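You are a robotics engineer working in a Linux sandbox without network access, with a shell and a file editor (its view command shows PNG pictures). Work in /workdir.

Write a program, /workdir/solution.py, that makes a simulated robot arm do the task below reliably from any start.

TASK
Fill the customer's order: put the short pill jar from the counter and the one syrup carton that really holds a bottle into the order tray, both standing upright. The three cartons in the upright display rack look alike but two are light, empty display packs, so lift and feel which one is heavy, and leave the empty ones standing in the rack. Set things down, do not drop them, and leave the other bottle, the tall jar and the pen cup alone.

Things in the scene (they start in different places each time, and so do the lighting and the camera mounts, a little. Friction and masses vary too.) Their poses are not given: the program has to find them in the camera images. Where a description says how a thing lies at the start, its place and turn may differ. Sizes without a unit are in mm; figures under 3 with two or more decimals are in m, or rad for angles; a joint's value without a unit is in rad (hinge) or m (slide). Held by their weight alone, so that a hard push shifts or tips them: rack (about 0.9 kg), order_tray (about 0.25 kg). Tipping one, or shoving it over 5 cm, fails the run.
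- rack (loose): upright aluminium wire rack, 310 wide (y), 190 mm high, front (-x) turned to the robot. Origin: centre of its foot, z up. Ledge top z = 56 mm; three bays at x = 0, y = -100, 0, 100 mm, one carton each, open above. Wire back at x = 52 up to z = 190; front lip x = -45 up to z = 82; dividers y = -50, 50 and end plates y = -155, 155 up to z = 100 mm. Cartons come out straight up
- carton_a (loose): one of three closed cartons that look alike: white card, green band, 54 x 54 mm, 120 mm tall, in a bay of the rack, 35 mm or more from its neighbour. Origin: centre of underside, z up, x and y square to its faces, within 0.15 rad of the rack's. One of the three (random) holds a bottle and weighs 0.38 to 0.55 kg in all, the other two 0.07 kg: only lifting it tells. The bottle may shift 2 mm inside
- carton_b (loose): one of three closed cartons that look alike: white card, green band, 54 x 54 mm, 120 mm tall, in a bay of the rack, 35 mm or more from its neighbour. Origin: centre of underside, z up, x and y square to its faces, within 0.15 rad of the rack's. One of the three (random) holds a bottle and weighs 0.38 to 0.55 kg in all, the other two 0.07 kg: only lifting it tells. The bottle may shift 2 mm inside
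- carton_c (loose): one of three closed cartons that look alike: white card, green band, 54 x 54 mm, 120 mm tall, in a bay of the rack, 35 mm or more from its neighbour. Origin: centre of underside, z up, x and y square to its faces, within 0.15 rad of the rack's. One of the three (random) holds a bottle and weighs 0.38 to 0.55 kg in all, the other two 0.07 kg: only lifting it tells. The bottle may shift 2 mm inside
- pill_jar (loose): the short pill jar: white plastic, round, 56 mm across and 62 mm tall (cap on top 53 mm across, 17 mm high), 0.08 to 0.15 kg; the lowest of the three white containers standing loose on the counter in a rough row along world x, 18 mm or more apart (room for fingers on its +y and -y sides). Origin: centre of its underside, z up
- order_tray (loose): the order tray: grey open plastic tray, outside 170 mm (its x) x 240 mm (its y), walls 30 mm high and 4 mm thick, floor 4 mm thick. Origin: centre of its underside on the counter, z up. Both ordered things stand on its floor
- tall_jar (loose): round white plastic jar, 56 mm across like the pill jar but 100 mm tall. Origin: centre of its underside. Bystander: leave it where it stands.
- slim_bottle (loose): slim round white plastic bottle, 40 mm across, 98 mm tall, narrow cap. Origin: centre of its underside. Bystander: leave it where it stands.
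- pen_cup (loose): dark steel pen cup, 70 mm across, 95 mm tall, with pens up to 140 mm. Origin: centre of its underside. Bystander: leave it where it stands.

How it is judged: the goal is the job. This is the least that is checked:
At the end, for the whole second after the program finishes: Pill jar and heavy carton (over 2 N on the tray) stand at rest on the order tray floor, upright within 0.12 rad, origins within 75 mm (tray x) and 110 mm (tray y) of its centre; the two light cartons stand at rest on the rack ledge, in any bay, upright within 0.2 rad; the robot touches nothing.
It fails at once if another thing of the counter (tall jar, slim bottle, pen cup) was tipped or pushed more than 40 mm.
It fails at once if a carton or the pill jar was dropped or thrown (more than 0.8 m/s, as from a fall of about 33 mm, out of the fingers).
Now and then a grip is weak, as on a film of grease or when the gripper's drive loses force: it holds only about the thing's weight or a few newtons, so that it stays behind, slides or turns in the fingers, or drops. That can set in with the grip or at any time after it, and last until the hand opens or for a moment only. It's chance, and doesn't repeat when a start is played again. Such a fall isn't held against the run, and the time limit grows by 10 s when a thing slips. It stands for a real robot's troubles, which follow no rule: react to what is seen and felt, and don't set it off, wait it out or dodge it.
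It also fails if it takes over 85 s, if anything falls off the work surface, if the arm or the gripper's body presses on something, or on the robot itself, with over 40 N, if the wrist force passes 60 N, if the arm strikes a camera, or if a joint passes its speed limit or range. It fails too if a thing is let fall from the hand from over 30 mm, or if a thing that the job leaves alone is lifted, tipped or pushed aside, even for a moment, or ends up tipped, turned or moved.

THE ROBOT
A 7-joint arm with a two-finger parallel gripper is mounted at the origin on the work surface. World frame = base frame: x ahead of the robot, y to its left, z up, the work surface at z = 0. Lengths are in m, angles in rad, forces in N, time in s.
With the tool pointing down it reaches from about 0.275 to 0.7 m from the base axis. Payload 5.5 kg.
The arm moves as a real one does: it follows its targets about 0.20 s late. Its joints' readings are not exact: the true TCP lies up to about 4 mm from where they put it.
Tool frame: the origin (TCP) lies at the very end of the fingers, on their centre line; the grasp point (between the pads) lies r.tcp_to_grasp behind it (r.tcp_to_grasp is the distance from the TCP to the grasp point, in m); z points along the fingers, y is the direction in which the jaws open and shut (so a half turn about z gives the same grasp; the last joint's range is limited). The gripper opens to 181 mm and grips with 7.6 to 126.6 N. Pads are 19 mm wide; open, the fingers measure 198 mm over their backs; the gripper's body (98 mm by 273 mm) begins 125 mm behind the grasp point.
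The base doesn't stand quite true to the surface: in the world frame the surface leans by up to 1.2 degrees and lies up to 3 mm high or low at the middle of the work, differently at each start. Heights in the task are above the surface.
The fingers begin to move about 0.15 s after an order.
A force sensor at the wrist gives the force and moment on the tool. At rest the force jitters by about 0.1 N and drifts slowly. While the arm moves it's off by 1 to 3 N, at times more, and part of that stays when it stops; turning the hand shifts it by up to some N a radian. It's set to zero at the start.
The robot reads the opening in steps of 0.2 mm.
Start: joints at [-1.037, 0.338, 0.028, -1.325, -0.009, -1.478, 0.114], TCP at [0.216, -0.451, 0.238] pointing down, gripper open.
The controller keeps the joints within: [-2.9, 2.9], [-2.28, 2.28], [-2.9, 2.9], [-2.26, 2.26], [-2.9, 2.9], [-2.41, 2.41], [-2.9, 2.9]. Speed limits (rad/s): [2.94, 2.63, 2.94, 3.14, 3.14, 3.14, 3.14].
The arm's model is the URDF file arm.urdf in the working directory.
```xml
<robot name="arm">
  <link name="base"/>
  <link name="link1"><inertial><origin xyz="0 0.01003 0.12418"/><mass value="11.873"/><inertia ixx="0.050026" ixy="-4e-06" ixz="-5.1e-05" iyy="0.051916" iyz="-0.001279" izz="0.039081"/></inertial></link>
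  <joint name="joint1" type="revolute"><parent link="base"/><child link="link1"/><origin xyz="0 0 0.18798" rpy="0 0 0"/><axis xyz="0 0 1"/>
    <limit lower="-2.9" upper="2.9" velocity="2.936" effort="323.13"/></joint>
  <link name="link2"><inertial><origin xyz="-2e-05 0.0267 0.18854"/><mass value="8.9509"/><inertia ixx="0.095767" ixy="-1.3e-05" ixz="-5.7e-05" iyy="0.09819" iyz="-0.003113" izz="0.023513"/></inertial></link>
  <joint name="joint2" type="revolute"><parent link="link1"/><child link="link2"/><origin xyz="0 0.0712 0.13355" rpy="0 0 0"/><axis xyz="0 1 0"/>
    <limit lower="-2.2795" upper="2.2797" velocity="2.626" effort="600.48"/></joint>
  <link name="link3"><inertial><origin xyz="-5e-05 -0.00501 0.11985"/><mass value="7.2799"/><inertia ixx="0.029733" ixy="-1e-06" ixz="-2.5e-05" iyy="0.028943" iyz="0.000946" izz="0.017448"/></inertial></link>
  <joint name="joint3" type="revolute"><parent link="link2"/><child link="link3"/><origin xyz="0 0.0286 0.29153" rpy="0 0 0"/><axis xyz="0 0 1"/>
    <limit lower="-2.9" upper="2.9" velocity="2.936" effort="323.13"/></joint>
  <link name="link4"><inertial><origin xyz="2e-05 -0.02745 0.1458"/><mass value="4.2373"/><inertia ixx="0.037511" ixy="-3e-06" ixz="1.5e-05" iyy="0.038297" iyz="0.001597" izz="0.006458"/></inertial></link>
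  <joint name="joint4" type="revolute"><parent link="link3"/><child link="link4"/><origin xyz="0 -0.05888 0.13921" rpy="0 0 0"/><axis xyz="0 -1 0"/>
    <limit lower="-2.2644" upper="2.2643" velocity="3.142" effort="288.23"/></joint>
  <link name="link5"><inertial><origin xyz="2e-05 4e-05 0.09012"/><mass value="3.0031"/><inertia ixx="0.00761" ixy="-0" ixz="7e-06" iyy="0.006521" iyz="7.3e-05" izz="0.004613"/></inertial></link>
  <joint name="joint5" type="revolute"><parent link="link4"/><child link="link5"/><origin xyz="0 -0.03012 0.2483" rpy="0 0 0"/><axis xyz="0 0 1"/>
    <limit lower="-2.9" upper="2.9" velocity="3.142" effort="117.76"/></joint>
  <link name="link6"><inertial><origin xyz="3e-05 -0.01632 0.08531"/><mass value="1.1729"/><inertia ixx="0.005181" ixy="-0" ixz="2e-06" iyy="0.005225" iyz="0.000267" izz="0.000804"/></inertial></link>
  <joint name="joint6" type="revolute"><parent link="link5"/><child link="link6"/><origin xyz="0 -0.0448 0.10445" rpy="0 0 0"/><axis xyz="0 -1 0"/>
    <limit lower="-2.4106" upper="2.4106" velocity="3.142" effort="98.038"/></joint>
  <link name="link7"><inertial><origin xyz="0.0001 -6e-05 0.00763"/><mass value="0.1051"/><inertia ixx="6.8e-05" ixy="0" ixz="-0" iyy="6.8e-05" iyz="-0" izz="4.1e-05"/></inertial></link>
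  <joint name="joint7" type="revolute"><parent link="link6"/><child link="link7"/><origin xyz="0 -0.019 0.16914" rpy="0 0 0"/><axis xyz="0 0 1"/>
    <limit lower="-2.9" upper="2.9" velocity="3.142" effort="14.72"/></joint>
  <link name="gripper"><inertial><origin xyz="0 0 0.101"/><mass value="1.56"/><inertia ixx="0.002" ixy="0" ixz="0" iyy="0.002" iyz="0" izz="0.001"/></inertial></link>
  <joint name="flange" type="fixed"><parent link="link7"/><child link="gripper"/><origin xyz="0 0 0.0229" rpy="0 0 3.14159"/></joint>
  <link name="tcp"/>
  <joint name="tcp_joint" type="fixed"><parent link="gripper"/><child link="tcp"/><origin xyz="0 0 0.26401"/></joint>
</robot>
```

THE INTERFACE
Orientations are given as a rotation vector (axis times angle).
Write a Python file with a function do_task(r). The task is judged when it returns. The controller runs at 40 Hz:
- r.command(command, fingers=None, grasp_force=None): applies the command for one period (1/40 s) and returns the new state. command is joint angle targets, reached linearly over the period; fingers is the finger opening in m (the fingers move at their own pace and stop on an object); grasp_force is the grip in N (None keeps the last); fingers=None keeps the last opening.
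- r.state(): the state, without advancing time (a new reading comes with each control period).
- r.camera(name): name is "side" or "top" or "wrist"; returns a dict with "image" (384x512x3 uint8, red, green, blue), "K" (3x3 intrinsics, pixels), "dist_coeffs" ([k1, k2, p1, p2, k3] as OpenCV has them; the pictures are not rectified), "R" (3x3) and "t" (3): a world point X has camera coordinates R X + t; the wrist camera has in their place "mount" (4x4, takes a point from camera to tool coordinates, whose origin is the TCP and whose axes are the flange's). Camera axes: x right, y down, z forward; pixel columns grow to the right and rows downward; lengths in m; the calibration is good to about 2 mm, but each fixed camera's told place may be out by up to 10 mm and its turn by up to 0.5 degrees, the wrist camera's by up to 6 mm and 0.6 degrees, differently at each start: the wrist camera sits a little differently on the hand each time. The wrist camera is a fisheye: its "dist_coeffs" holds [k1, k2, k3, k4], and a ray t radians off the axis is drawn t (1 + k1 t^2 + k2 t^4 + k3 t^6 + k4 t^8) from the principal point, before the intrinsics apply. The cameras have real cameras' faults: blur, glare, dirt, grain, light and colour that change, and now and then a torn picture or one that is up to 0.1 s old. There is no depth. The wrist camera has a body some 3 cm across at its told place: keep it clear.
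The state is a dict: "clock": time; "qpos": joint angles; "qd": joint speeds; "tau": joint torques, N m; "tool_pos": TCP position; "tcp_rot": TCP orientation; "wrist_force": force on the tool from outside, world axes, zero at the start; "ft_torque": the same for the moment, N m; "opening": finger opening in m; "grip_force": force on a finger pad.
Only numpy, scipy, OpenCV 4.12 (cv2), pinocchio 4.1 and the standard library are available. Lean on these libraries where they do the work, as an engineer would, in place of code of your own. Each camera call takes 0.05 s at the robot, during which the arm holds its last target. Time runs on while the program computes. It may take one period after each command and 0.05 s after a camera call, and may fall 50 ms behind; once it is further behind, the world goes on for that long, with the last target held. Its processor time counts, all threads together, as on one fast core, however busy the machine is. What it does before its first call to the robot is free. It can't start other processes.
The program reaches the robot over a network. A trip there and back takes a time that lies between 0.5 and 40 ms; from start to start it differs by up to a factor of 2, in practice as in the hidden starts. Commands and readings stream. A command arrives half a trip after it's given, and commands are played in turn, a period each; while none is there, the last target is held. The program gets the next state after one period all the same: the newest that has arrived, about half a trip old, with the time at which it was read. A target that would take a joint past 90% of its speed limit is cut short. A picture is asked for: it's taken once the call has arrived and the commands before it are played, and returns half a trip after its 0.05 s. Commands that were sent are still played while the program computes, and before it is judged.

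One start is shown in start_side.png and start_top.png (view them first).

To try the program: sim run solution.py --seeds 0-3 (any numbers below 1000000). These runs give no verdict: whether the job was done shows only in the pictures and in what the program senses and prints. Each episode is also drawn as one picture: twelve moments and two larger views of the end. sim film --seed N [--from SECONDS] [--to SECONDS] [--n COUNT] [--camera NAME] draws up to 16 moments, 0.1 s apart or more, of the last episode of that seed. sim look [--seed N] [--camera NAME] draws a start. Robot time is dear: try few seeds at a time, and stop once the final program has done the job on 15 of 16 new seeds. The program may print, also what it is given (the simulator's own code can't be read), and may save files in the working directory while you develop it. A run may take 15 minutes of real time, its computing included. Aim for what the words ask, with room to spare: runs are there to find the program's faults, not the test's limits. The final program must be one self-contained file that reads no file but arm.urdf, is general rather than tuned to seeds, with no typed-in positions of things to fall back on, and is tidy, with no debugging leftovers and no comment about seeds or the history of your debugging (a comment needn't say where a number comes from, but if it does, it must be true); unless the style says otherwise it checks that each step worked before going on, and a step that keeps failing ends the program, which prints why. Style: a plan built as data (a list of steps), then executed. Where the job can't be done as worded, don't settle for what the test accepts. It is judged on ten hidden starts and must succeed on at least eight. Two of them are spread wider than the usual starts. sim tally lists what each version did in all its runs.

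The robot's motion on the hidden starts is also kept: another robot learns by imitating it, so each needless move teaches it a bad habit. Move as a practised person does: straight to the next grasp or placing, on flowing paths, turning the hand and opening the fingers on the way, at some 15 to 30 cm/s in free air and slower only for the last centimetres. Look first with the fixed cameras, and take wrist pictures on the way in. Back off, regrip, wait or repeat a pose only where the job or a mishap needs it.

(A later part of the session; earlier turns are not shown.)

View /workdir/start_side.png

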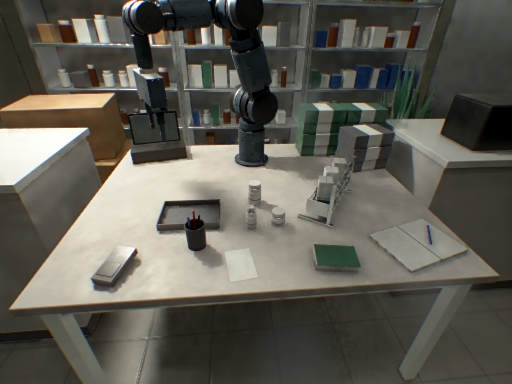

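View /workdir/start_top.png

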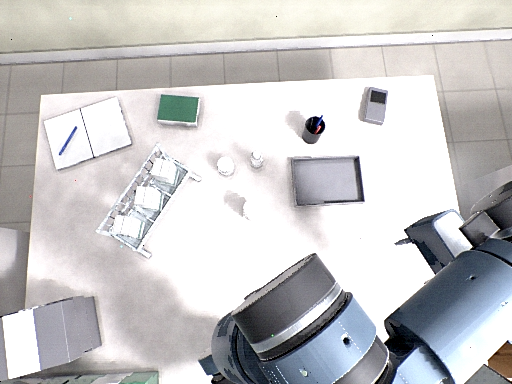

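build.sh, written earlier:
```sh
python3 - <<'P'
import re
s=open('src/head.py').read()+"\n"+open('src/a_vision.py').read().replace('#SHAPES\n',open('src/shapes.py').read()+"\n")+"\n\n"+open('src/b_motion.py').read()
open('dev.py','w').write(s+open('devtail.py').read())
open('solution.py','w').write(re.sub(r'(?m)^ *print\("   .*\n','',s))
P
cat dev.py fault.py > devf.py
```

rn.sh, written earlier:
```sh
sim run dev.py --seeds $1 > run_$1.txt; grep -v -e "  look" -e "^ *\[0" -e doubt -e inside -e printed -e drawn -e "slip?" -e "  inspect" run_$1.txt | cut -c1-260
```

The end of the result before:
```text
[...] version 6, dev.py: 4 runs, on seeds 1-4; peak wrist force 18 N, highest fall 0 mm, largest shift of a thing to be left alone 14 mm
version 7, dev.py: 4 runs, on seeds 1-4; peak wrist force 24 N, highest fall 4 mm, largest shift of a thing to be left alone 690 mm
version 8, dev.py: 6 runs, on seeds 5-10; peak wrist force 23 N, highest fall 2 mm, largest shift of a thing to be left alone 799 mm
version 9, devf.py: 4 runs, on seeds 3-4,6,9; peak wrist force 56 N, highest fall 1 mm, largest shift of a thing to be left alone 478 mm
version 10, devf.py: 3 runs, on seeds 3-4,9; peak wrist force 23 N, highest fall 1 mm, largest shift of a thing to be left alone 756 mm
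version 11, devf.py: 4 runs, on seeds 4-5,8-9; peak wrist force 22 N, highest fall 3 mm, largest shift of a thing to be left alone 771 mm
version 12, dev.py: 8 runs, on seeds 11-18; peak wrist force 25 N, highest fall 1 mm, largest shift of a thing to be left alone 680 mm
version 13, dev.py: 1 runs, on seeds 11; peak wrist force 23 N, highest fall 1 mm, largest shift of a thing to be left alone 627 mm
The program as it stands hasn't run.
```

```bash
cd /workdir && sim tally | head -30; sim --help 2>&1 | head -30; python3 - <<'E'
from lg import *
for f in sorted(glob.glob('logs/*')):
    tag=f[5:-4]; log,pics,sn=load(tag)
    a=scene([x for x in sn if x[0]<=10][-1]); b=scene(sn[-1]); b.parent,b.local=log[-1][5] if len(log[-1])>5 and log[-1][5] else (b.parent,b.local)
    o={}
    for n in a.shape:
        if n in b.parent and n!='fingers':
            d=b.where(n)[:3,3]-a.where(n)[:3,3]; o[n]=(round(1e3*np.hypot(*d[:2])),round(1e3*np.linalg.norm(d)))
    print(tag,{k:v for k,v in o.items() if v[1]>4})
E
```

```text
versions 1-1: 1 runs
version 2, probe.py: 24 runs, on seeds 0-23; peak wrist force 0 N, highest fall 0 mm, largest shift of a thing to be left alone 0 mm
version 3, probe2.py: 1 runs, on seeds 0; peak wrist force 2 N, highest fall 0 mm, largest shift of a thing to be left alone 0 mm
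version 4, dev.py: 2 runs, on seeds 0-1; peak wrist force 60 N, highest fall 1 mm, largest shift of a thing to be left alone 522 mm
version 5, dev.py: 2 runs, on seeds 0-1; peak wrist force 20 N, highest fall 1 mm, largest shift of a thing to be left alone 677 mm
version 6, dev.py: 4 runs, on seeds 1-4; peak wrist force 18 N, highest fall 0 mm, largest shift of a thing to be left alone 14 mm
version 7, dev.py: 4 runs, on seeds 1-4; peak wrist force 24 N, highest fall 4 mm, largest shift of a thing to be left alone 690 mm
version 8, dev.py: 6 runs, on seeds 5-10; peak wrist force 23 N, highest fall 2 mm, largest shift of a thing to be left alone 799 mm
version 9, devf.py: 4 runs, on seeds 3-4,6,9; peak wrist force 56 N, highest fall 1 mm, largest shift of a thing to be left alone 478 mm
version 10, devf.py: 3 runs, on seeds 3-4,9; peak wrist force 23 N, highest fall 1 mm, largest shift of a thing to be left alone 756 mm
version 11, devf.py: 4 runs, on seeds 4-5,8-9; peak wrist force 22 N, highest fall 3 mm, largest shift of a thing to be left alone 771 mm
version 12, dev.py: 8 runs, on seeds 11-18; peak wrist force 25 N, highest fall 1 mm, largest shift of a thing to be left alone 680 mm
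version 13, dev.py: 1 runs, on seeds 11; peak wrist force 23 N, highest fall 1 mm, largest shift of a thing to be left alone 627 mm
The program as it stands hasn't run.
usage: sim [-h] {run,look,film,tally} ...

positional arguments:
  {run,look,film,tally}

options:
  -h, --help            show this help message and exit
215343700 {'right carton': (520, 523), 'pill jar': (199, 199)}
215354085 {'middle carton': (676, 678)}
215865884 {}
215865981 {}
215870966 {}
215871038 {'slim bottle': (5, 5)}
215920656 {'right carton': (579, 582), 'pill jar': (336, 336)}
215920939 {'right carton': (460, 464), 'pill jar': (174, 174)}
215924335 {'middle carton': (591, 594), 'pill jar': (289, 289)}
215927868 {'middle carton': (688, 690), 'pill jar': (213, 213), 'slim bottle': (5, 5)}
216157421 {'right carton': (476, 480), 'pill jar': (202, 202)}
216159245 {'right carton': (585, 587), 'pill jar': (181, 181), 'slim bottle': (6, 6)}
216165479 {'middle carton': (756, 759), 'pill jar': (240, 240), 'slim bottle': (5, 5)}
216168410 {'left carton': (796, 799), 'pill jar': (188, 188)}
216184168 {'right carton': (761, 763), 'pill jar': (430, 430)}
216195917 {'left carton': (789, 792), 'pill jar': (287, 287)}
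216357863 {'right carton': (477, 480), 'pill jar': (203, 203)}
216377081 {}
216397314 {}
216425193 {'right carton': (424, 425), 'pill jar': (183, 183)}
216561754 {'right carton': (759, 761), 'pill jar': (430, 430)}
216595397 {'right carton': (466, 470), 'pill jar': (184, 184)}
216598816 {'right carton': (520, 520)}
216708165 {'right carton': (466, 469), 'pill jar': (432, 432)}
216719027 {'middle carton': (759, 763), 'pill jar': (242, 242)}
216747172 {'right carton': (584, 586), 'pill jar': (180, 180)}
216754742 {'right carton': (760, 762), 'pill jar': (424, 424)}
217029151 {'right carton': (668, 670), 'pill jar': (325, 325)}
217029250 {'right carton': (628, 630), 'pill jar': (309, 309)}
217029658 {'right carton': (561, 564), 'pill jar': (362, 362)}
217042729 {'middle carton': (625, 627), 'pill jar': (325, 325), 'tall jar': (5, 5)}
217066930 {'right carton': (488, 492), 'pill jar': (328, 328)}
217073866 {'middle carton': (544, 546), 'pill jar': (270, 270)}
217074748 {'middle carton': (675, 678), 'pill jar': (258, 258)}
217090599 {'middle carton': (660, 663), 'pill jar': (175, 175)}
217744420 {'middle carton': (624, 627), 'pill jar': (323, 323)}
```

```bash
cd /workdir && sed -i 's/red, green, blue = view.colours/red, green, _ = view.colours/' src/a_vision.py && sh build.sh && md5sum solution.py && sim run solution.py --seeds 100-103 2>&1 | tee fin_100.txt
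cat > fe.py <<'E'
import sys,glob,cv2,numpy as np,os
I=[]
for s in sys.argv[1:]:
    f=max(glob.glob('pics/film_*_%s.png'%s),key=os.path.getmtime); im=cv2.imread(f)
    n=lambda a:(np.clip((a-np.percentile(a,1))/(np.percentile(a,99.7)-np.percentile(a,1)),0,1)**1.3*255).astype(np.uint8)
    z=lambda a,w:cv2.resize(n(a*1.),(w,400),interpolation=cv2.INTER_CUBIC)
    o=np.hstack([z(im[690:945,20:420],627),z(im[75:170,55:235],640),z(im[525:620,955:1135],640)]); cv2.putText(o,s,(5,25),0,.9,(0,0,255),2); I.append(o)
cv2.imwrite('pics/z.png',np.vstack(I))
E
python3 fe.py 100 101 102 103
```

View /workdir/pics/z.png

```text
f01019da48e3697caf7b8b3f569bdd67  solution.py
seed 100: ran (30.97 s, 1.28 s of it while the program computed)
  peaks (forces smoothed over 0.04 s; joint_speed as a share of its limit): {'wrist_N': 22.04, 'joint_speed': 0.4}
  printed:
    the right carton weighs 0.6 N
    11.4 s, take: the grip on the middle carton went weak
    the middle carton weighs 4.2 N
    the order is filled
seed 101: ran (20.78 s, 1.41 s of it while the program computed)
  peaks (forces smoothed over 0.04 s; joint_speed as a share of its limit): {'wrist_N': 21.16, 'joint_speed': 0.23}
  printed:
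    the right carton weighs 4.0 N
    the order is filled
seed 102: ran (24.92 s, 1.43 s of it while the program computed)
  peaks (forces smoothed over 0.04 s; joint_speed as a share of its limit): {'wrist_N': 23.66, 'joint_speed': 0.39}
  printed:
    the right carton weighs 3.9 N
    the order is filled
seed 103: ran (13.38 s, 3.68 s of it while the program computed)
  peaks (forces smoothed over 0.04 s; joint_speed as a share of its limit): {'wrist_N': 2.49, 'joint_speed': 0.37}
  printed:
    5.9 s, reach: the wrist camera does not show where the right carton is
    7.3 s, recover: the right carton is not to be found
    8.9 s, recover: the right carton is not to be found
    10.2 s, recover: the right carton is not to be found
    11.2 s, recover: the right carton is not to be found
    giving up: the right carton is not to be found
seed 100 drawn, picture: /workdir/pics/film_68_100.png
seed 101 drawn, picture: /workdir/pics/film_68_101.png
seed 102 drawn, picture: /workdir/pics/film_68_102.png
seed 103 drawn, picture: /workdir/pics/film_68_103.png
4 run
```

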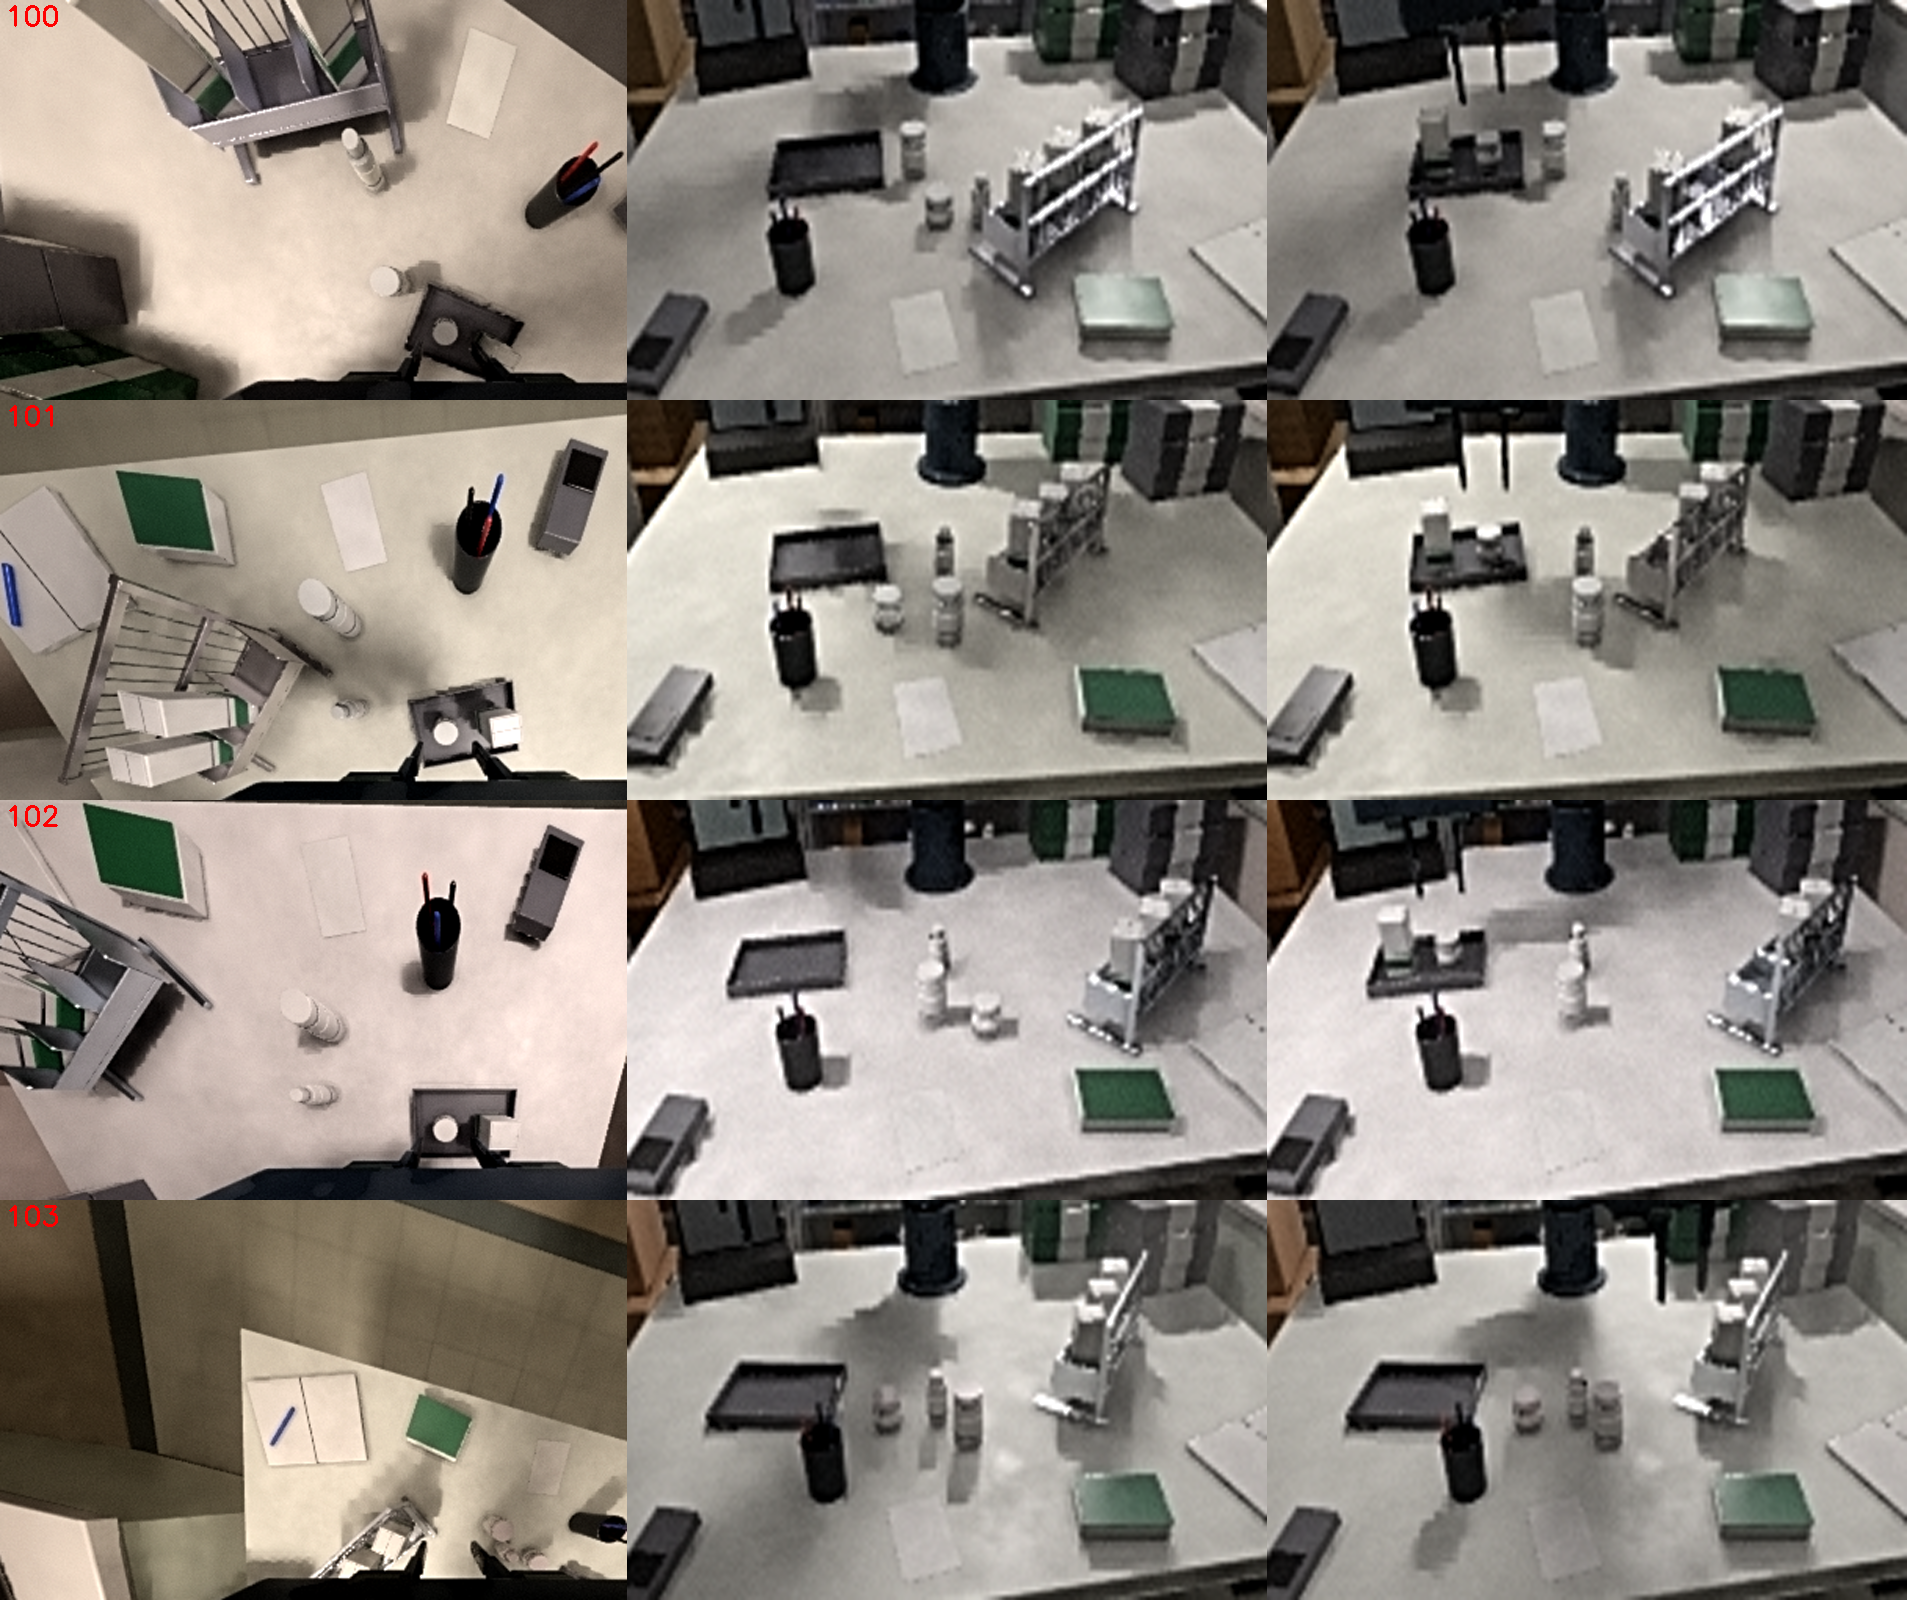

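```bash
cd /workdir && cat probe.py; sh rn.sh 103-103 >/dev/null; head -20 run_103-103.txt; grep LOG run_103-103.txt
```

```text
import numpy as np, pickle, time, os
def do_task(r):
    out={'state':r.state()}
    for n in ['side','top','wrist']:
        out[n]=[r.camera(n) for _ in range(3)]
    pickle.dump(out,open('data/p_%d.pkl'%(time.time()*1000),'wb'))
seed 103: ran (13.92 s, 3.69 s of it while the program computed)
  peaks (forces smoothed over 0.04 s; joint_speed as a share of its limit): {'wrist_N': 2.32, 'joint_speed': 0.36}
  printed:
       grasp right carton [0.   0.   0.04] 0.017 room 0.0073
       look 3.11 {'tray': 0.71, 'cup': 0.66, 'pill jar': 0.51, 'tall jar': 0.21, 'slim bottle': 0.32}
       look 3.80 {'fingers': 0.49, 'rack': 0.2, 'pill jar': 0.35, 'tall jar': 0.5, 'slim bottle': 0.43}
       look 4.47 {'fingers': 0.55, 'rack': 0.25}
       re-found right carton [ 0.006 -0.109] -0.66759 0.006 -0.1165 -0.70686
       look 4.87 {'fingers': 0.5, 'rack': 0.21}
       doubt 0.0036 [ 0.0021  0.0019 -0.0001  0.0024  0.0003  0.0006]
       look 5.58 {'fingers': 0.47, 'rack': 0.17}
       doubt 0.0037 [-0.0003 -0.0007  0.0002 -0.0003 -0.0002  0.0002]
       look 5.97 {'fingers': 0.48, 'rack': 0.14}
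       doubt 0.0038 [-0.0001 -0.0004  0.0001 -0.     -0.0002  0.0002]
    6.0 s, reach: the wrist camera does not show where the right carton is
       look 7.51 {'fingers': 0.55, 'tray': 0.33, 'rack': 0.23}
       re-found right carton [ 0.00686474 -0.11556921] -0.7287761167785053 0.009 -0.115 -0.23562
       finds [([0.91, 0.17], 0.0, 0.24), ([0.89, 0.17], 0.0, 0.21), ([0.91, 0.16], 0.0, 0.21), ([0.91, 0.18], 0.0, 0.2), ([0.78, 0.12], 1.0, 0.18)]
       relocated [[0.985, -0.169, -0.025], [0.788, 0.188, 0.032]] 0.24323593631859558
    7.5 s, recover: the right carton is not to be found
    LOG 217915293
```

```bash
cd /workdir && cat > sv.py <<'E'
from lg import *
log,pics,sn=load(sys.argv[1])
shots={n:[p[1] for p in pics[:7] if p[0]==n] for n in('top','side','wrist')}
sc=S.Scene(shots,np.eye(4)); print(sc.survey(),sc.local['rack'][:2,3],S.yaw_of(sc.local['rack']))
a=overlay(sc,sc.views[0],shots['top'][0]['image'],(70,410,80,290),3); b=overlay(sc,sc.views[1],shots['side'][0]['image'],(90,430,100,310),3)
a0=overlay(sc,sc.views[0],shots['top'][0]['image'],(70,410,80,290),3,['cup']); b0=overlay(sc,sc.views[1],shots['side'][0]['image'],(90,430,100,310),3,['cup'])
cv2.imwrite('pics/z2.png',tile([a,b,a0,b0],2))
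E
python3 sv.py 217915293; python3 lg.py p 217915293
```

View /workdir/pics/z2.png

```text
{'rack': np.float64(0.27995470359425495), 'cup': np.float64(0.6673710143189723), 'tray': np.float64(0.7585546662327267)} [0.558 0.26 ] 0.9537514124758186
```

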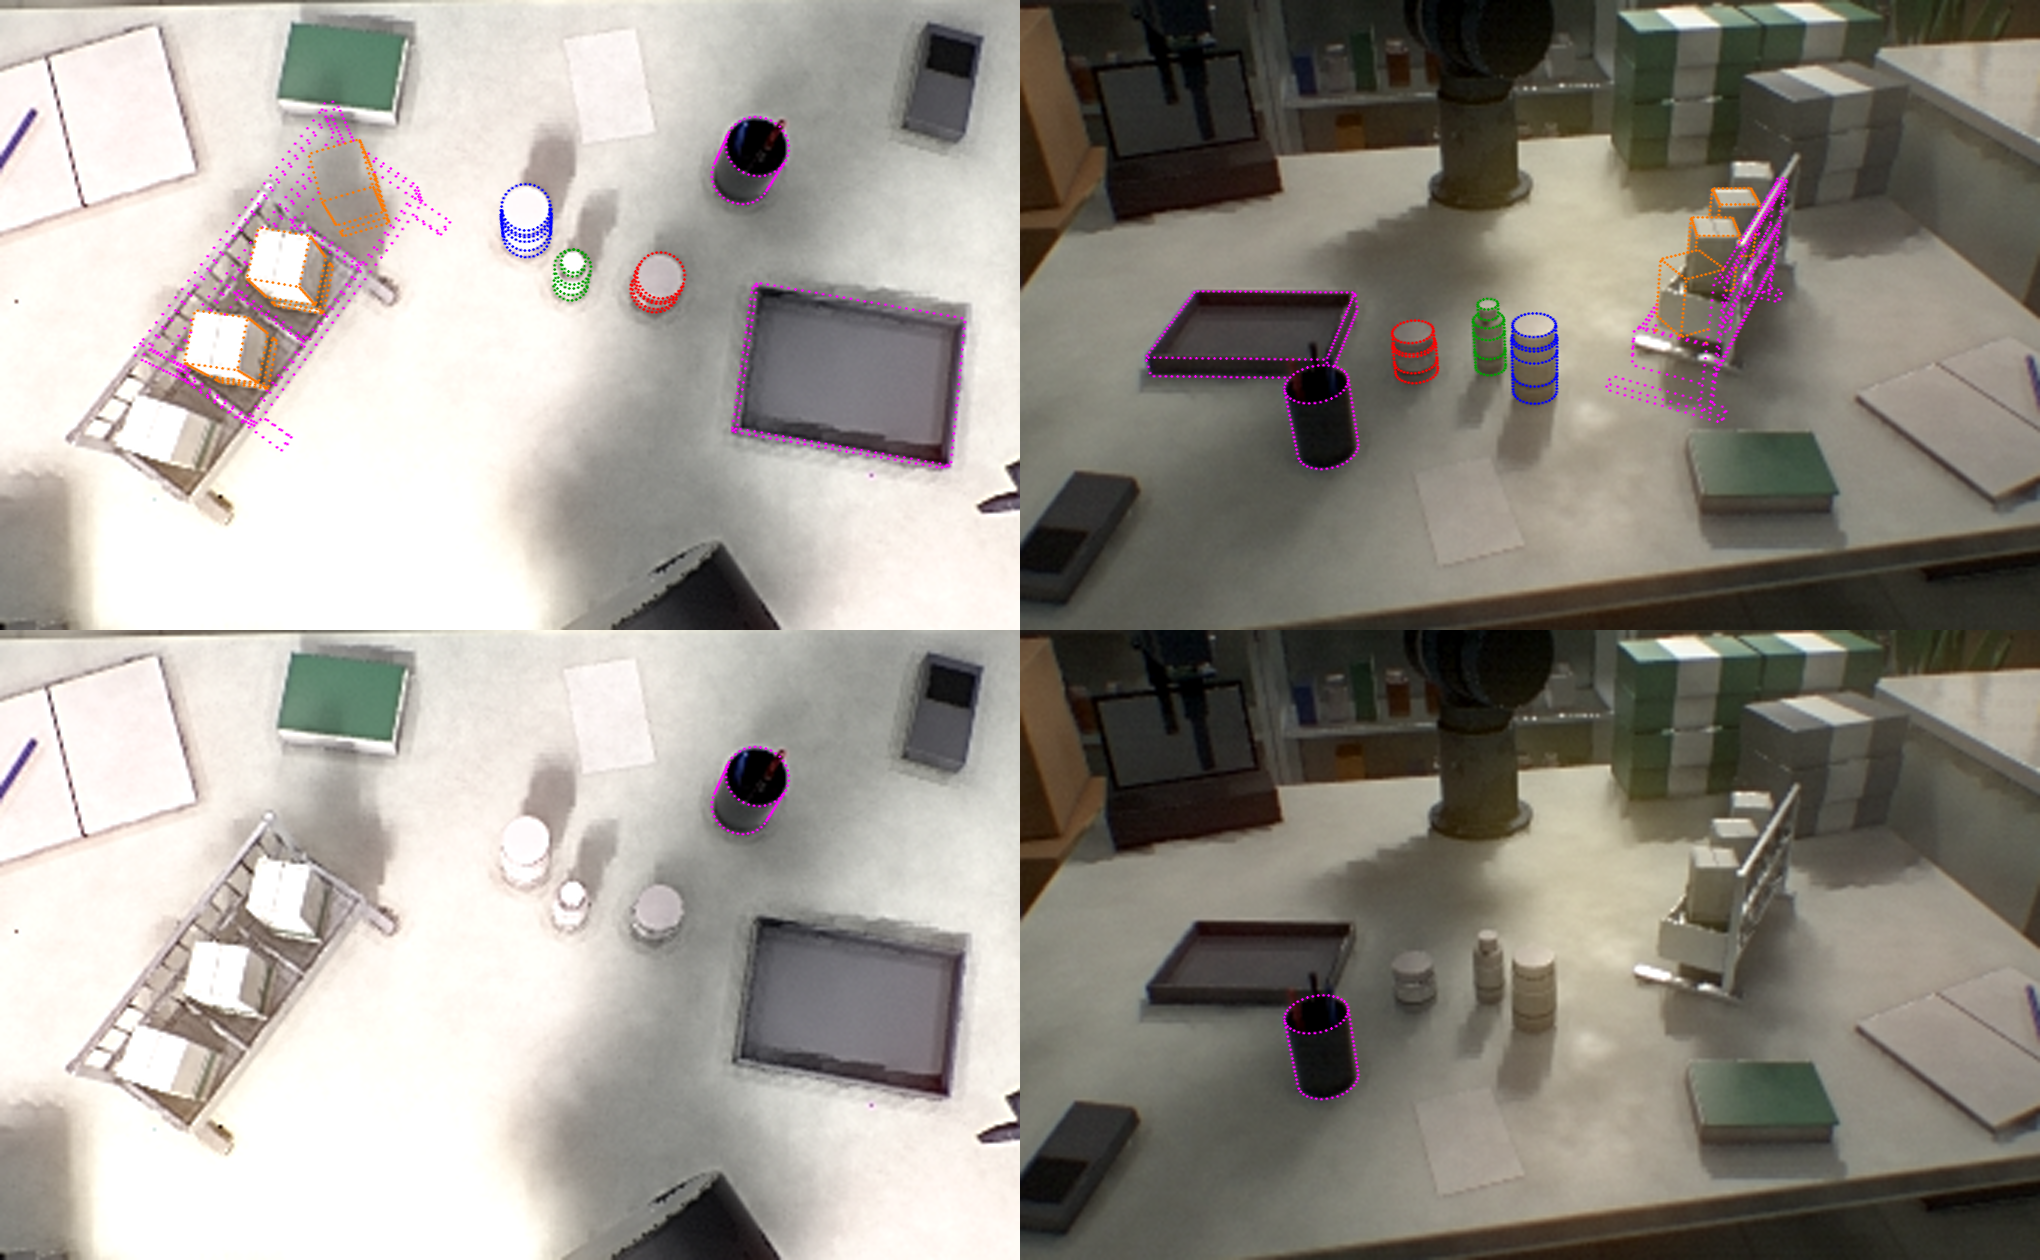

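```bash
cd /workdir && cat > probe.py <<'E'
import pickle, time
def do_task(r):
    out={'state':r.state()}
    for n,k in (('top',3),('side',3),('wrist',1)):
        out[n]=[r.camera(n) for _ in range(k)]
    pickle.dump(out,open('data/p_%d.pkl'%(time.time()*1e6),'wb'))
E
ls data | head -3; mkdir -p data0; sim run probe.py --seeds 200-247 | tail -2; ls data | wc -l
python3 - <<'E'
from lg import *
log,pics,sn=load('217915293')
shots={n:[p[1] for p in pics[:7] if p[0]==n] for n in('top','side','wrist')}
pickle.dump(shots,open('data/p_9103.pkl','wb'))
log,pics,sn=load('217042729')
pickle.dump({n:[p[1] for p in pics[:7] if p[0]==n] for n in('top','side','wrist')},open('data/p_9011.pkl','wb'))
for share in (.2,.35,1):
    sc=S.Scene(shots,np.eye(4)); t=time.process_time()
    P=sc.find(sc.views,S.FULL_RACK,0.012,np.arange(-12,13)*0.09,share=share,keep=4); t=time.process_time()-t
    print(share,t,np.c_[P,sc.score(sc.views,'counter',S.FULL_RACK,np.eye(4),P,.4,400)])
E
```

```text
p_1799214295043.pkl
p_1799214302431.pkl
p_1799214302522.pkl
  peaks (forces smoothed over 0.04 s; joint_speed as a share of its limit): {'wrist_N': 0.02, 'joint_speed': 0.0}
48 run
72
0.2 0.49674595999999993 [[  0.562   0.266   0.969 303.957]
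 [  0.463   0.317   0.945 316.541]
 [  0.574   0.254   0.944 249.327]
 [  0.469   0.317   0.855 238.512]]
0.35 0.667471176 [[  0.478   0.323   0.951 449.117]
 [  0.475   0.311   0.949 329.971]
 [  0.481   0.323   0.843 310.348]
 [  0.562   0.266   0.969 302.537]]
1 1.9415598840000001 [[  0.478   0.323   0.956 438.994]
 [  0.469   0.311   0.978 339.104]
 [  0.481   0.326   0.854 328.205]
 [  0.562   0.26    0.924 269.108]]
```

```bash
cd /workdir && nproc && cat > rk.py <<'E'
from tv import *
from multiprocessing import Pool
from scipy import ndimage
def one(f):
    d=pickle.load(open(f,'rb')); sc=S.Scene(d,np.eye(4))
    P=sc.find(sc.views,S.FULL_RACK,0.009,np.arange(-18,19)*0.06,share=.6,keep=8)
    s=sc.score(sc.views,'counter',S.FULL_RACK,np.eye(4),P,.4,600); b=P[s.argmax()]
    far=np.hypot(*(P-b)[:,:2].T)>.04
    xy=S.grid(np.arange(.1,1,.012),np.arange(-1,1,.012)); r=np.hypot(*xy.T); xy=xy[(r>.275)&(r<.8)&(abs(np.arctan2(xy[:,1],xy[:,0]))<1)]
    xy=np.r_[xy,b[None,:2]]; ranks=[]
    for rad in (0,.03,.06,.09):
        ring=rad*np.c_[np.cos(np.arange(8)*np.pi/4),np.sin(np.arange(8)*np.pi/4),np.zeros(8)]
        busy=0
        for v in sc.views:
            px=v.project(S.moved(sc.where('counter',v.frame),np.c_[xy,0*xy[:,0]+.095][:,None]+ring)); busy=busy+ndimage.map_coordinates(v.busy,[px.imag,px.real],order=0).mean(1)
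        ranks.append((busy>busy[-1]).mean())
    P2=sc.find(sc.views,S.FULL_RACK,0.012,np.arange(-12,13)*0.09,share=0.2,keep=4)[0]
    return f,b,s.max(),s[far].max(initial=0),np.array(ranks),P2-b
if __name__=='__main__':
    R=Pool(8).map(one,sorted(glob.glob('data/p_*'))); pickle.dump(R,open('rk.pkl','wb'))
    for i,r in enumerate(R): print(i,r[1],'%.2f %.2f'%(np.hypot(*r[1][:2]),r[1][2]-np.arctan2(r[1][1],r[1][0])),'%.0f %.0f'%r[2:4],r[4].round(2),r[5] if np.abs(r[5]*(1,1,.2)).max()>.012 else '')
E
python3 rk.py
```

```text
4
0 [0.566 0.172 0.605] 0.59 0.31 487 0 [0.11 0.04 0.   0.  ] 
1 [0.491 0.278 0.639] 0.56 0.12 555 0 [0.15 0.05 0.   0.  ] 
2 [0.48  0.172 0.852] 0.51 0.51 439 0 [0.14 0.04 0.   0.  ] 
3 [0.512 0.24  0.98 ] 0.57 0.54 612 351 [0.1  0.07 0.01 0.01] 
4 [0.575 0.265 0.624] 0.63 0.19 584 0 [0.13 0.03 0.01 0.  ] 
5 [0.6   0.193 0.756] 0.63 0.45 494 0 [0.14 0.06 0.01 0.02] 
6 [0.523 0.316 0.706] 0.61 0.16 635 0 [0.09 0.04 0.01 0.  ] 
7 [0.597 0.316 0.696] 0.68 0.21 581 0 [0.13 0.03 0.01 0.01] 
8 [0.476 0.235 0.911] 0.53 0.45 473 308 [0.13 0.04 0.01 0.01] 
9 [0.525 0.321 0.898] 0.62 0.35 439 254 [0.17 0.07 0.   0.  ] 
10 [0.545 0.332 0.64 ] 0.64 0.09 541 271 [0.2  0.11 0.01 0.02] 
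11 [0.635 0.145 0.626] 0.65 0.40 387 0 [0.19 0.09 0.03 0.03] 
12 [0.557 0.285 0.676] 0.63 0.20 506 247 [0.12 0.02 0.01 0.02] 
13 [0.582 0.274 0.683] 0.64 0.24 411 387 [0.08 0.03 0.01 0.  ] 
14 [0.498 0.359 0.942] 0.61 0.32 421 252 [0.08 0.04 0.01 0.01] 
15 [0.512 0.233 0.621] 0.56 0.19 530 0 [0.08 0.01 0.   0.02] 
16 [0.557 0.161 0.745] 0.58 0.46 448 0 [0.15 0.01 0.01 0.02] 
17 [0.516 0.174 0.739] 0.54 0.41 566 0 [0.17 0.06 0.   0.  ] 
18 [0.543 0.33  0.64 ] 0.64 0.09 605 200 [0.26 0.07 0.01 0.04] 
19 [0.604 0.204 0.629] 0.64 0.30 421 270 [0.12 0.04 0.02 0.02] 
20 [0.503 0.174 0.836] 0.53 0.50 375 232 [0.11 0.04 0.   0.02] [ 0.014 -0.002 -0.014]
21 [0.566 0.366 0.627] 0.67 0.05 394 257 [0.14 0.05 0.01 0.  ] 
22 [0.557 0.233 0.851] 0.60 0.45 576 296 [0.13 0.04 0.   0.  ] 
23 [0.559 0.37  0.638] 0.67 0.05 498 0 [0.1  0.03 0.01 0.01] 
24 [0.505 0.276 0.864] 0.58 0.36 550 0 [0.15 0.05 0.01 0.  ] 
25 [0.593 0.352 0.685] 0.69 0.15 415 0 [0.15 0.09 0.01 0.01] 
26 [0.469 0.276 0.701] 0.54 0.17 499 0 [0.17 0.07 0.   0.  ] 
27 [0.527 0.278 0.834] 0.60 0.35 435 0 [0.18 0.07 0.02 0.01] 
28 [0.507 0.215 0.748] 0.55 0.35 551 0 [0.05 0.   0.01 0.01] 
29 [0.534 0.363 0.676] 0.65 0.08 616 0 [0.1  0.05 0.02 0.  ] 
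30 [0.467 0.213 0.685] 0.51 0.26 456 216 [0.1  0.04 0.   0.01] 
31 [0.516 0.224 0.831] 0.56 0.42 533 0 [0.05 0.02 0.01 0.  ] 
32 [0.46  0.289 0.603] 0.54 0.04 437 272 [0.13 0.06 0.   0.01] 
33 [0.532 0.366 0.8  ] 0.65 0.20 505 0 [0.19 0.06 0.02 0.01] 
34 [0.491 0.246 0.843] 0.55 0.38 440 266 [0.09 0.04 0.02 0.  ] 
35 [0.53  0.186 0.85 ] 0.56 0.51 472 0 [0.14 0.05 0.   0.01] 
36 [0.473 0.147 0.928] 0.50 0.63 513 0 [0.18 0.07 0.   0.01] 
37 [0.564 0.384 0.769] 0.68 0.17 522 0 [0.09 0.03 0.02 0.  ] 
38 [0.485 0.181 0.967] 0.52 0.61 508 0 [0.13 0.04 0.01 0.01] 
39 [0.568 0.217 0.946] 0.61 0.58 526 178 [0.07 0.03 0.   0.01] 
40 [0.491 0.384 0.841] 0.62 0.18 508 292 [0.15 0.07 0.01 0.01] 
41 [0.629 0.159 0.853] 0.65 0.61 554 351 [0.09 0.07 0.02 0.02] 
42 [0.476 0.309 0.862] 0.57 0.28 425 251 [0.12 0.03 0.01 0.01] 
43 [0.521 0.186 0.99 ] 0.55 0.65 534 288 [0.06 0.04 0.01 0.01] 
44 [0.521 0.285 0.967] 0.59 0.47 427 296 [0.08 0.01 0.01 0.02] 
45 [0.622 0.15  0.855] 0.64 0.62 431 0 [0.1  0.04 0.   0.01] 
46 [0.579 0.312 0.948] 0.66 0.45 526 287 [0.13 0.04 0.   0.01] 
47 [0.509 0.377 0.723] 0.63 0.09 445 0 [0.07 0.03 0.   0.01] 
48 [0.604 0.19  0.647] 0.63 0.34 497 295 [0.09 0.03 0.01 0.02] 
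49 [0.566 0.161 0.94 ] 0.59 0.66 444 281 [0.06 0.02 0.01 0.03] 
50 [0.653 0.179 0.686] 0.68 0.42 531 0 [0.11 0.05 0.   0.01] 
51 [0.487 0.372 0.737] 0.61 0.08 630 0 [0.08 0.03 0.01 0.  ] 
52 [0.534 0.258 0.703] 0.59 0.25 566 266 [0.05 0.   0.01 0.02] 
53 [0.566 0.3   0.705] 0.64 0.22 452 303 [0.18 0.1  0.01 0.01] 
54 [0.476 0.19  1.013] 0.51 0.63 658 0 [0.19 0.05 0.   0.01] 
55 [0.469 0.343 0.764] 0.58 0.13 470 0 [0.14 0.07 0.01 0.  ] 
56 [0.552 0.168 0.775] 0.58 0.48 528 305 [0.21 0.06 0.   0.01] 
57 [0.458 0.195 0.765] 0.50 0.36 375 237 [0.12 0.02 0.   0.02] 
58 [0.525 0.341 0.713] 0.63 0.14 463 0 [0.15 0.07 0.01 0.01] 
59 [0.485 0.28  0.654] 0.56 0.13 352 226 [0.14 0.04 0.   0.  ] 
60 [0.512 0.35  0.898] 0.62 0.30 664 269 [0.12 0.06 0.   0.  ] 
61 [0.536 0.265 0.911] 0.60 0.45 407 283 [0.08 0.02 0.01 0.03] 
62 [0.516 0.303 0.821] 0.60 0.29 575 0 [0.13 0.04 0.   0.01] 
63 [0.566 0.343 0.769] 0.66 0.22 513 0 [0.14 0.03 0.01 0.04] 
64 [0.518 0.312 0.766] 0.61 0.22 396 295 [0.21 0.1  0.02 0.03] 
65 [0.566 0.21  0.798] 0.60 0.44 433 0 [0.06 0.01 0.   0.  ] 
66 [0.554 0.361 0.65 ] 0.66 0.07 647 0 [0.09 0.04 0.01 0.  ] 
67 [0.462 0.413 0.957] 0.62 0.23 480 0 [0.31 0.05 0.01 0.01] 
68 [0.435 0.305 0.859] 0.53 0.25 418 344 [0.13 0.04 0.01 0.  ] 
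69 [0.577 0.339 0.654] 0.67 0.12 749 0 [0.13 0.05 0.02 0.01] 
70 [0.561 0.222 0.887] 0.60 0.51 459 0 [0.08 0.03 0.01 0.01] 
71 [0.503 0.177 0.841] 0.53 0.50 419 262 [0.42 0.07 0.   0.08] 
72 [0.629 0.152 0.611] 0.65 0.37 489 0 [0.12 0.06 0.02 0.03] 
73 [0.478 0.323 0.954] 0.58 0.36 447 288 [0.26 0.14 0.01 0.04] [ 0.084 -0.057  0.015]
```

```bash
cd /workdir && python3 - <<'E'
from ed import Ed
with Ed('src/a_vision.py') as e:
    e.rep('''        busy = 0.0
        for view in views:
            pixel = view.project(moved(self.where("counter", view.frame), spots))
            busy += ndimage.map_coordinates(view.busy, [pixel.imag, pixel.real], order=0)
''','''        busy, around = 0.0, grid(*[np.array([-1, 0, 1]) * shape.top / 4] * 2, [0])
        for view in views:
            pixel = view.project(moved(self.where("counter", view.frame), spots[:, None] + around))
            busy += ndimage.map_coordinates(view.busy, [pixel.imag, pixel.real], order=0).sum(1)
''')
E
sh build.sh; cat > rk2.py <<'E'
from tv import *
from multiprocessing import Pool
def one(r):
    f,b=r[:2]
    d=pickle.load(open(f,'rb')); sc=S.Scene(d,np.eye(4)); t=time.process_time()
    P=sc.find(sc.views,S.FULL_RACK,0.012,np.arange(-12,13)*0.09,share=0.15,keep=4); t=time.process_time()-t
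    o=[];t2=time.process_time()
    for dy in (0,-.1,.1):
        p=P[0]+dy*np.array([-np.sin(P[0][2]),np.cos(P[0][2]),0]); sc.adopt('rack','counter',S.FULL_RACK,p,.012,.03)
        o.append([sc.fuse(v,'rack',least=np.inf) for v in sc.views])
    return (P[0]-b),np.array(o),t,time.process_time()-t2
if __name__=='__main__':
    for i,r in enumerate(Pool(4).map(one,pickle.load(open('rk.pkl','rb')))): print(i,r[0],r[1][0].round(2),r[1].mean(1).round(2),'%.2f %.2f'%r[2:])
E
python3 rk2.py
```

```text
0 [-0.004  0.007  0.007] [0.46 0.41] [0.43 0.28 0.24] 0.34 0.13
1 [-0.002  0.    -0.002] [0.43 0.37] [0.4  0.23 0.24] 0.34 0.08
2 [-0.008 -0.008  0.   ] [0.39 0.39] [0.39 0.23 0.23] 0.32 0.08
3 [ 0.017 -0.013 -0.014] [0.4 0.5] [0.45 0.29 0.3 ] 0.34 0.08
4 [-0.001 -0.002  0.002] [0.42 0.36] [0.39 0.24 0.21] 0.38 0.11
5 [ 0.001  0.002 -0.004] [0.35 0.45] [0.4  0.25 0.23] 0.33 0.11
6 [ 0.     0.001 -0.001] [0.46 0.43] [0.44 0.27 0.26] 0.33 0.09
7 [-0.002  0.001  0.001] [0.43 0.41] [0.42 0.25 0.26] 0.31 0.08
8 [-0.001  0.001  0.002] [0.34 0.34] [0.34 0.21 0.21] 0.33 0.09
9 [ 0.001 -0.001  0.003] [0.34 0.44] [0.39 0.27 0.25] 0.35 0.10
10 [-0.001  0.    -0.002] [0.44 0.45] [0.44 0.26 0.25] 0.35 0.10
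11 [-0.004  0.007 -0.006] [0.26 0.36] [0.31 0.19 0.2 ] 0.33 0.08
12 [-0.004  0.002 -0.029] [0.4  0.37] [0.38 0.23 0.23] 0.32 0.10
13 [ 0.001 -0.002  0.003] [0.4  0.38] [0.39 0.23 0.24] 0.32 0.10
14 [ 0.001  0.    -0.004] [0.4  0.36] [0.38 0.27 0.26] 0.37 0.10
15 [-0.001  0.    -0.006] [0.36 0.38] [0.37 0.21 0.22] 0.33 0.10
16 [-0.001  0.    -0.009] [0.34 0.37] [0.35 0.21 0.21] 0.32 0.06
17 [ 0.001 -0.002  0.014] [0.42 0.4 ] [0.41 0.26 0.22] 0.29 0.07
18 [ 0.001 -0.001 -0.002] [0.39 0.4 ] [0.39 0.25 0.25] 0.31 0.09
19 [ 0.009 -0.013  0.028] [0.37 0.36] [0.36 0.22 0.23] 0.38 0.11
20 [ 0.014 -0.004 -0.013] [0.27 0.38] [0.33 0.21 0.22] 0.36 0.08
21 [-0.004  0.008  0.015] [0.44 0.33] [0.39 0.23 0.2 ] 0.33 0.10
22 [-0.001  0.     0.001] [0.44 0.4 ] [0.42 0.23 0.28] 0.30 0.09
23 [ 0.     0.001 -0.009] [0.41 0.37] [0.39 0.23 0.22] 0.33 0.09
24 [ 0.    -0.001 -0.003] [0.44 0.4 ] [0.42 0.26 0.3 ] 0.36 0.11
25 [-0.004  0.001  0.014] [0.39 0.4 ] [0.4  0.23 0.26] 0.33 0.09
26 [-0.003  0.002  0.002] [0.38 0.36] [0.37 0.25 0.21] 0.37 0.09
27 [ 0.002  0.    -0.001] [0.38 0.41] [0.4  0.23 0.25] 0.34 0.09
28 [ 0.01   0.006 -0.015] [0.4 0.4] [0.4  0.24 0.21] 0.33 0.10
29 [ 0.001 -0.002  0.009] [0.42 0.41] [0.41 0.24 0.27] 0.36 0.11
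30 [-0.001 -0.001  0.007] [0.42 0.35] [0.38 0.22 0.24] 0.35 0.08
31 [-0.002  0.003 -0.011] [0.4  0.36] [0.38 0.22 0.25] 0.35 0.07
32 [ 0.     0.001 -0.009] [0.45 0.31] [0.38 0.21 0.24] 0.32 0.08
33 [0.    0.002 0.03 ] [0.39 0.43] [0.41 0.24 0.26] 0.34 0.10
34 [-0.002  0.002  0.003] [0.39 0.35] [0.37 0.21 0.27] 0.35 0.08
35 [-0.001 -0.001  0.015] [0.4 0.4] [0.4  0.22 0.28] 0.36 0.09
36 [0.002 0.002 0.012] [0.41 0.38] [0.4  0.24 0.23] 0.36 0.08
37 [ 0.001 -0.001  0.   ] [0.45 0.4 ] [0.42 0.23 0.25] 0.33 0.10
38 [-0.001 -0.005  0.034] [0.42 0.41] [0.41 0.25 0.27] 0.34 0.08
39 [ 0.     0.001 -0.003] [0.38 0.44] [0.41 0.24 0.24] 0.35 0.08
40 [ 0.008 -0.007 -0.008] [0.46 0.36] [0.41 0.24 0.23] 0.34 0.09
41 [-0.001  0.002 -0.008] [0.45 0.4 ] [0.43 0.23 0.28] 0.34 0.09
42 [ 0.002 -0.002 -0.002] [0.38 0.37] [0.38 0.26 0.21] 0.36 0.11
43 [ 0.002 -0.001  0.002] [0.44 0.42] [0.43 0.27 0.24] 0.32 0.08
44 [ 0.002 -0.001  0.005] [0.38 0.42] [0.4  0.27 0.29] 0.34 0.10
45 [ 0.    -0.001 -0.005] [0.4 0.4] [0.4  0.25 0.24] 0.31 0.09
46 [ 0.001 -0.001  0.012] [0.44 0.49] [0.46 0.31 0.29] 0.34 0.10
47 [0.002 0.    0.017] [0.4  0.38] [0.39 0.21 0.23] 0.38 0.09
48 [-0.003  0.001 -0.008] [0.42 0.36] [0.39 0.19 0.22] 0.34 0.10
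49 [-0.001  0.    -0.004] [0.4  0.33] [0.36 0.21 0.28] 0.34 0.07
50 [0.002 0.    0.001] [0.47 0.32] [0.4  0.24 0.26] 0.30 0.10
51 [0.    0.002 0.003] [0.49 0.39] [0.44 0.23 0.27] 0.33 0.12
52 [ 0.001 -0.001 -0.001] [0.43 0.36] [0.4  0.23 0.23] 0.37 0.12
53 [-0.007 -0.002  0.022] [0.35 0.47] [0.41 0.29 0.25] 0.37 0.07
54 [-0.001  0.001 -0.004] [0.45 0.41] [0.43 0.26 0.27] 0.34 0.09
55 [ 0.    -0.002  0.007] [0.43 0.36] [0.4  0.24 0.24] 0.34 0.10
56 [ 0.001 -0.001  0.004] [0.39 0.41] [0.4  0.25 0.25] 0.37 0.08
57 [-0.001 -0.001 -0.017] [0.33 0.35] [0.34 0.21 0.2 ] 0.37 0.09
58 [-0.002  0.     0.013] [0.38 0.39] [0.38 0.21 0.23] 0.36 0.11
59 [-0.001  0.001  0.016] [0.39 0.31] [0.35 0.22 0.24] 0.35 0.08
60 [-0.001  0.     0.002] [0.46 0.44] [0.45 0.26 0.27] 0.34 0.09
61 [ 0.002 -0.002 -0.011] [0.43 0.31] [0.37 0.22 0.25] 0.36 0.12
62 [ 0.001 -0.001  0.017] [0.47 0.38] [0.43 0.25 0.26] 0.37 0.09
63 [-0.001  0.001  0.   ] [0.37 0.36] [0.37 0.22 0.24] 0.32 0.10
64 [0.02  0.014 0.001] [0.35 0.46] [0.41 0.25 0.25] 0.35 0.10
65 [-0.001 -0.002 -0.003] [0.33 0.41] [0.37 0.24 0.19] 0.34 0.09
66 [0.002 0.001 0.01 ] [0.48 0.38] [0.43 0.25 0.25] 0.39 0.11
67 [0.001 0.    0.004] [0.43 0.42] [0.43 0.27 0.28] 0.34 0.07
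68 [ 0.004 -0.003  0.004] [0.41 0.37] [0.39 0.23 0.27] 0.35 0.09
69 [ 0.    -0.001  0.001] [0.49 0.43] [0.46 0.24 0.27] 0.34 0.11
70 [ 0.001 -0.001  0.006] [0.31 0.5 ] [0.41 0.26 0.25] 0.35 0.08
71 [ 0.002 -0.001  0.01 ] [0.24 0.46] [0.35 0.22 0.19] 0.39 0.10
72 [0.002 0.    0.004] [0.33 0.37] [0.35 0.22 0.2 ] 0.35 0.10
73 [0.    0.    0.002] [0.43 0.44] [0.43 0.26 0.28] 0.35 0.11
```

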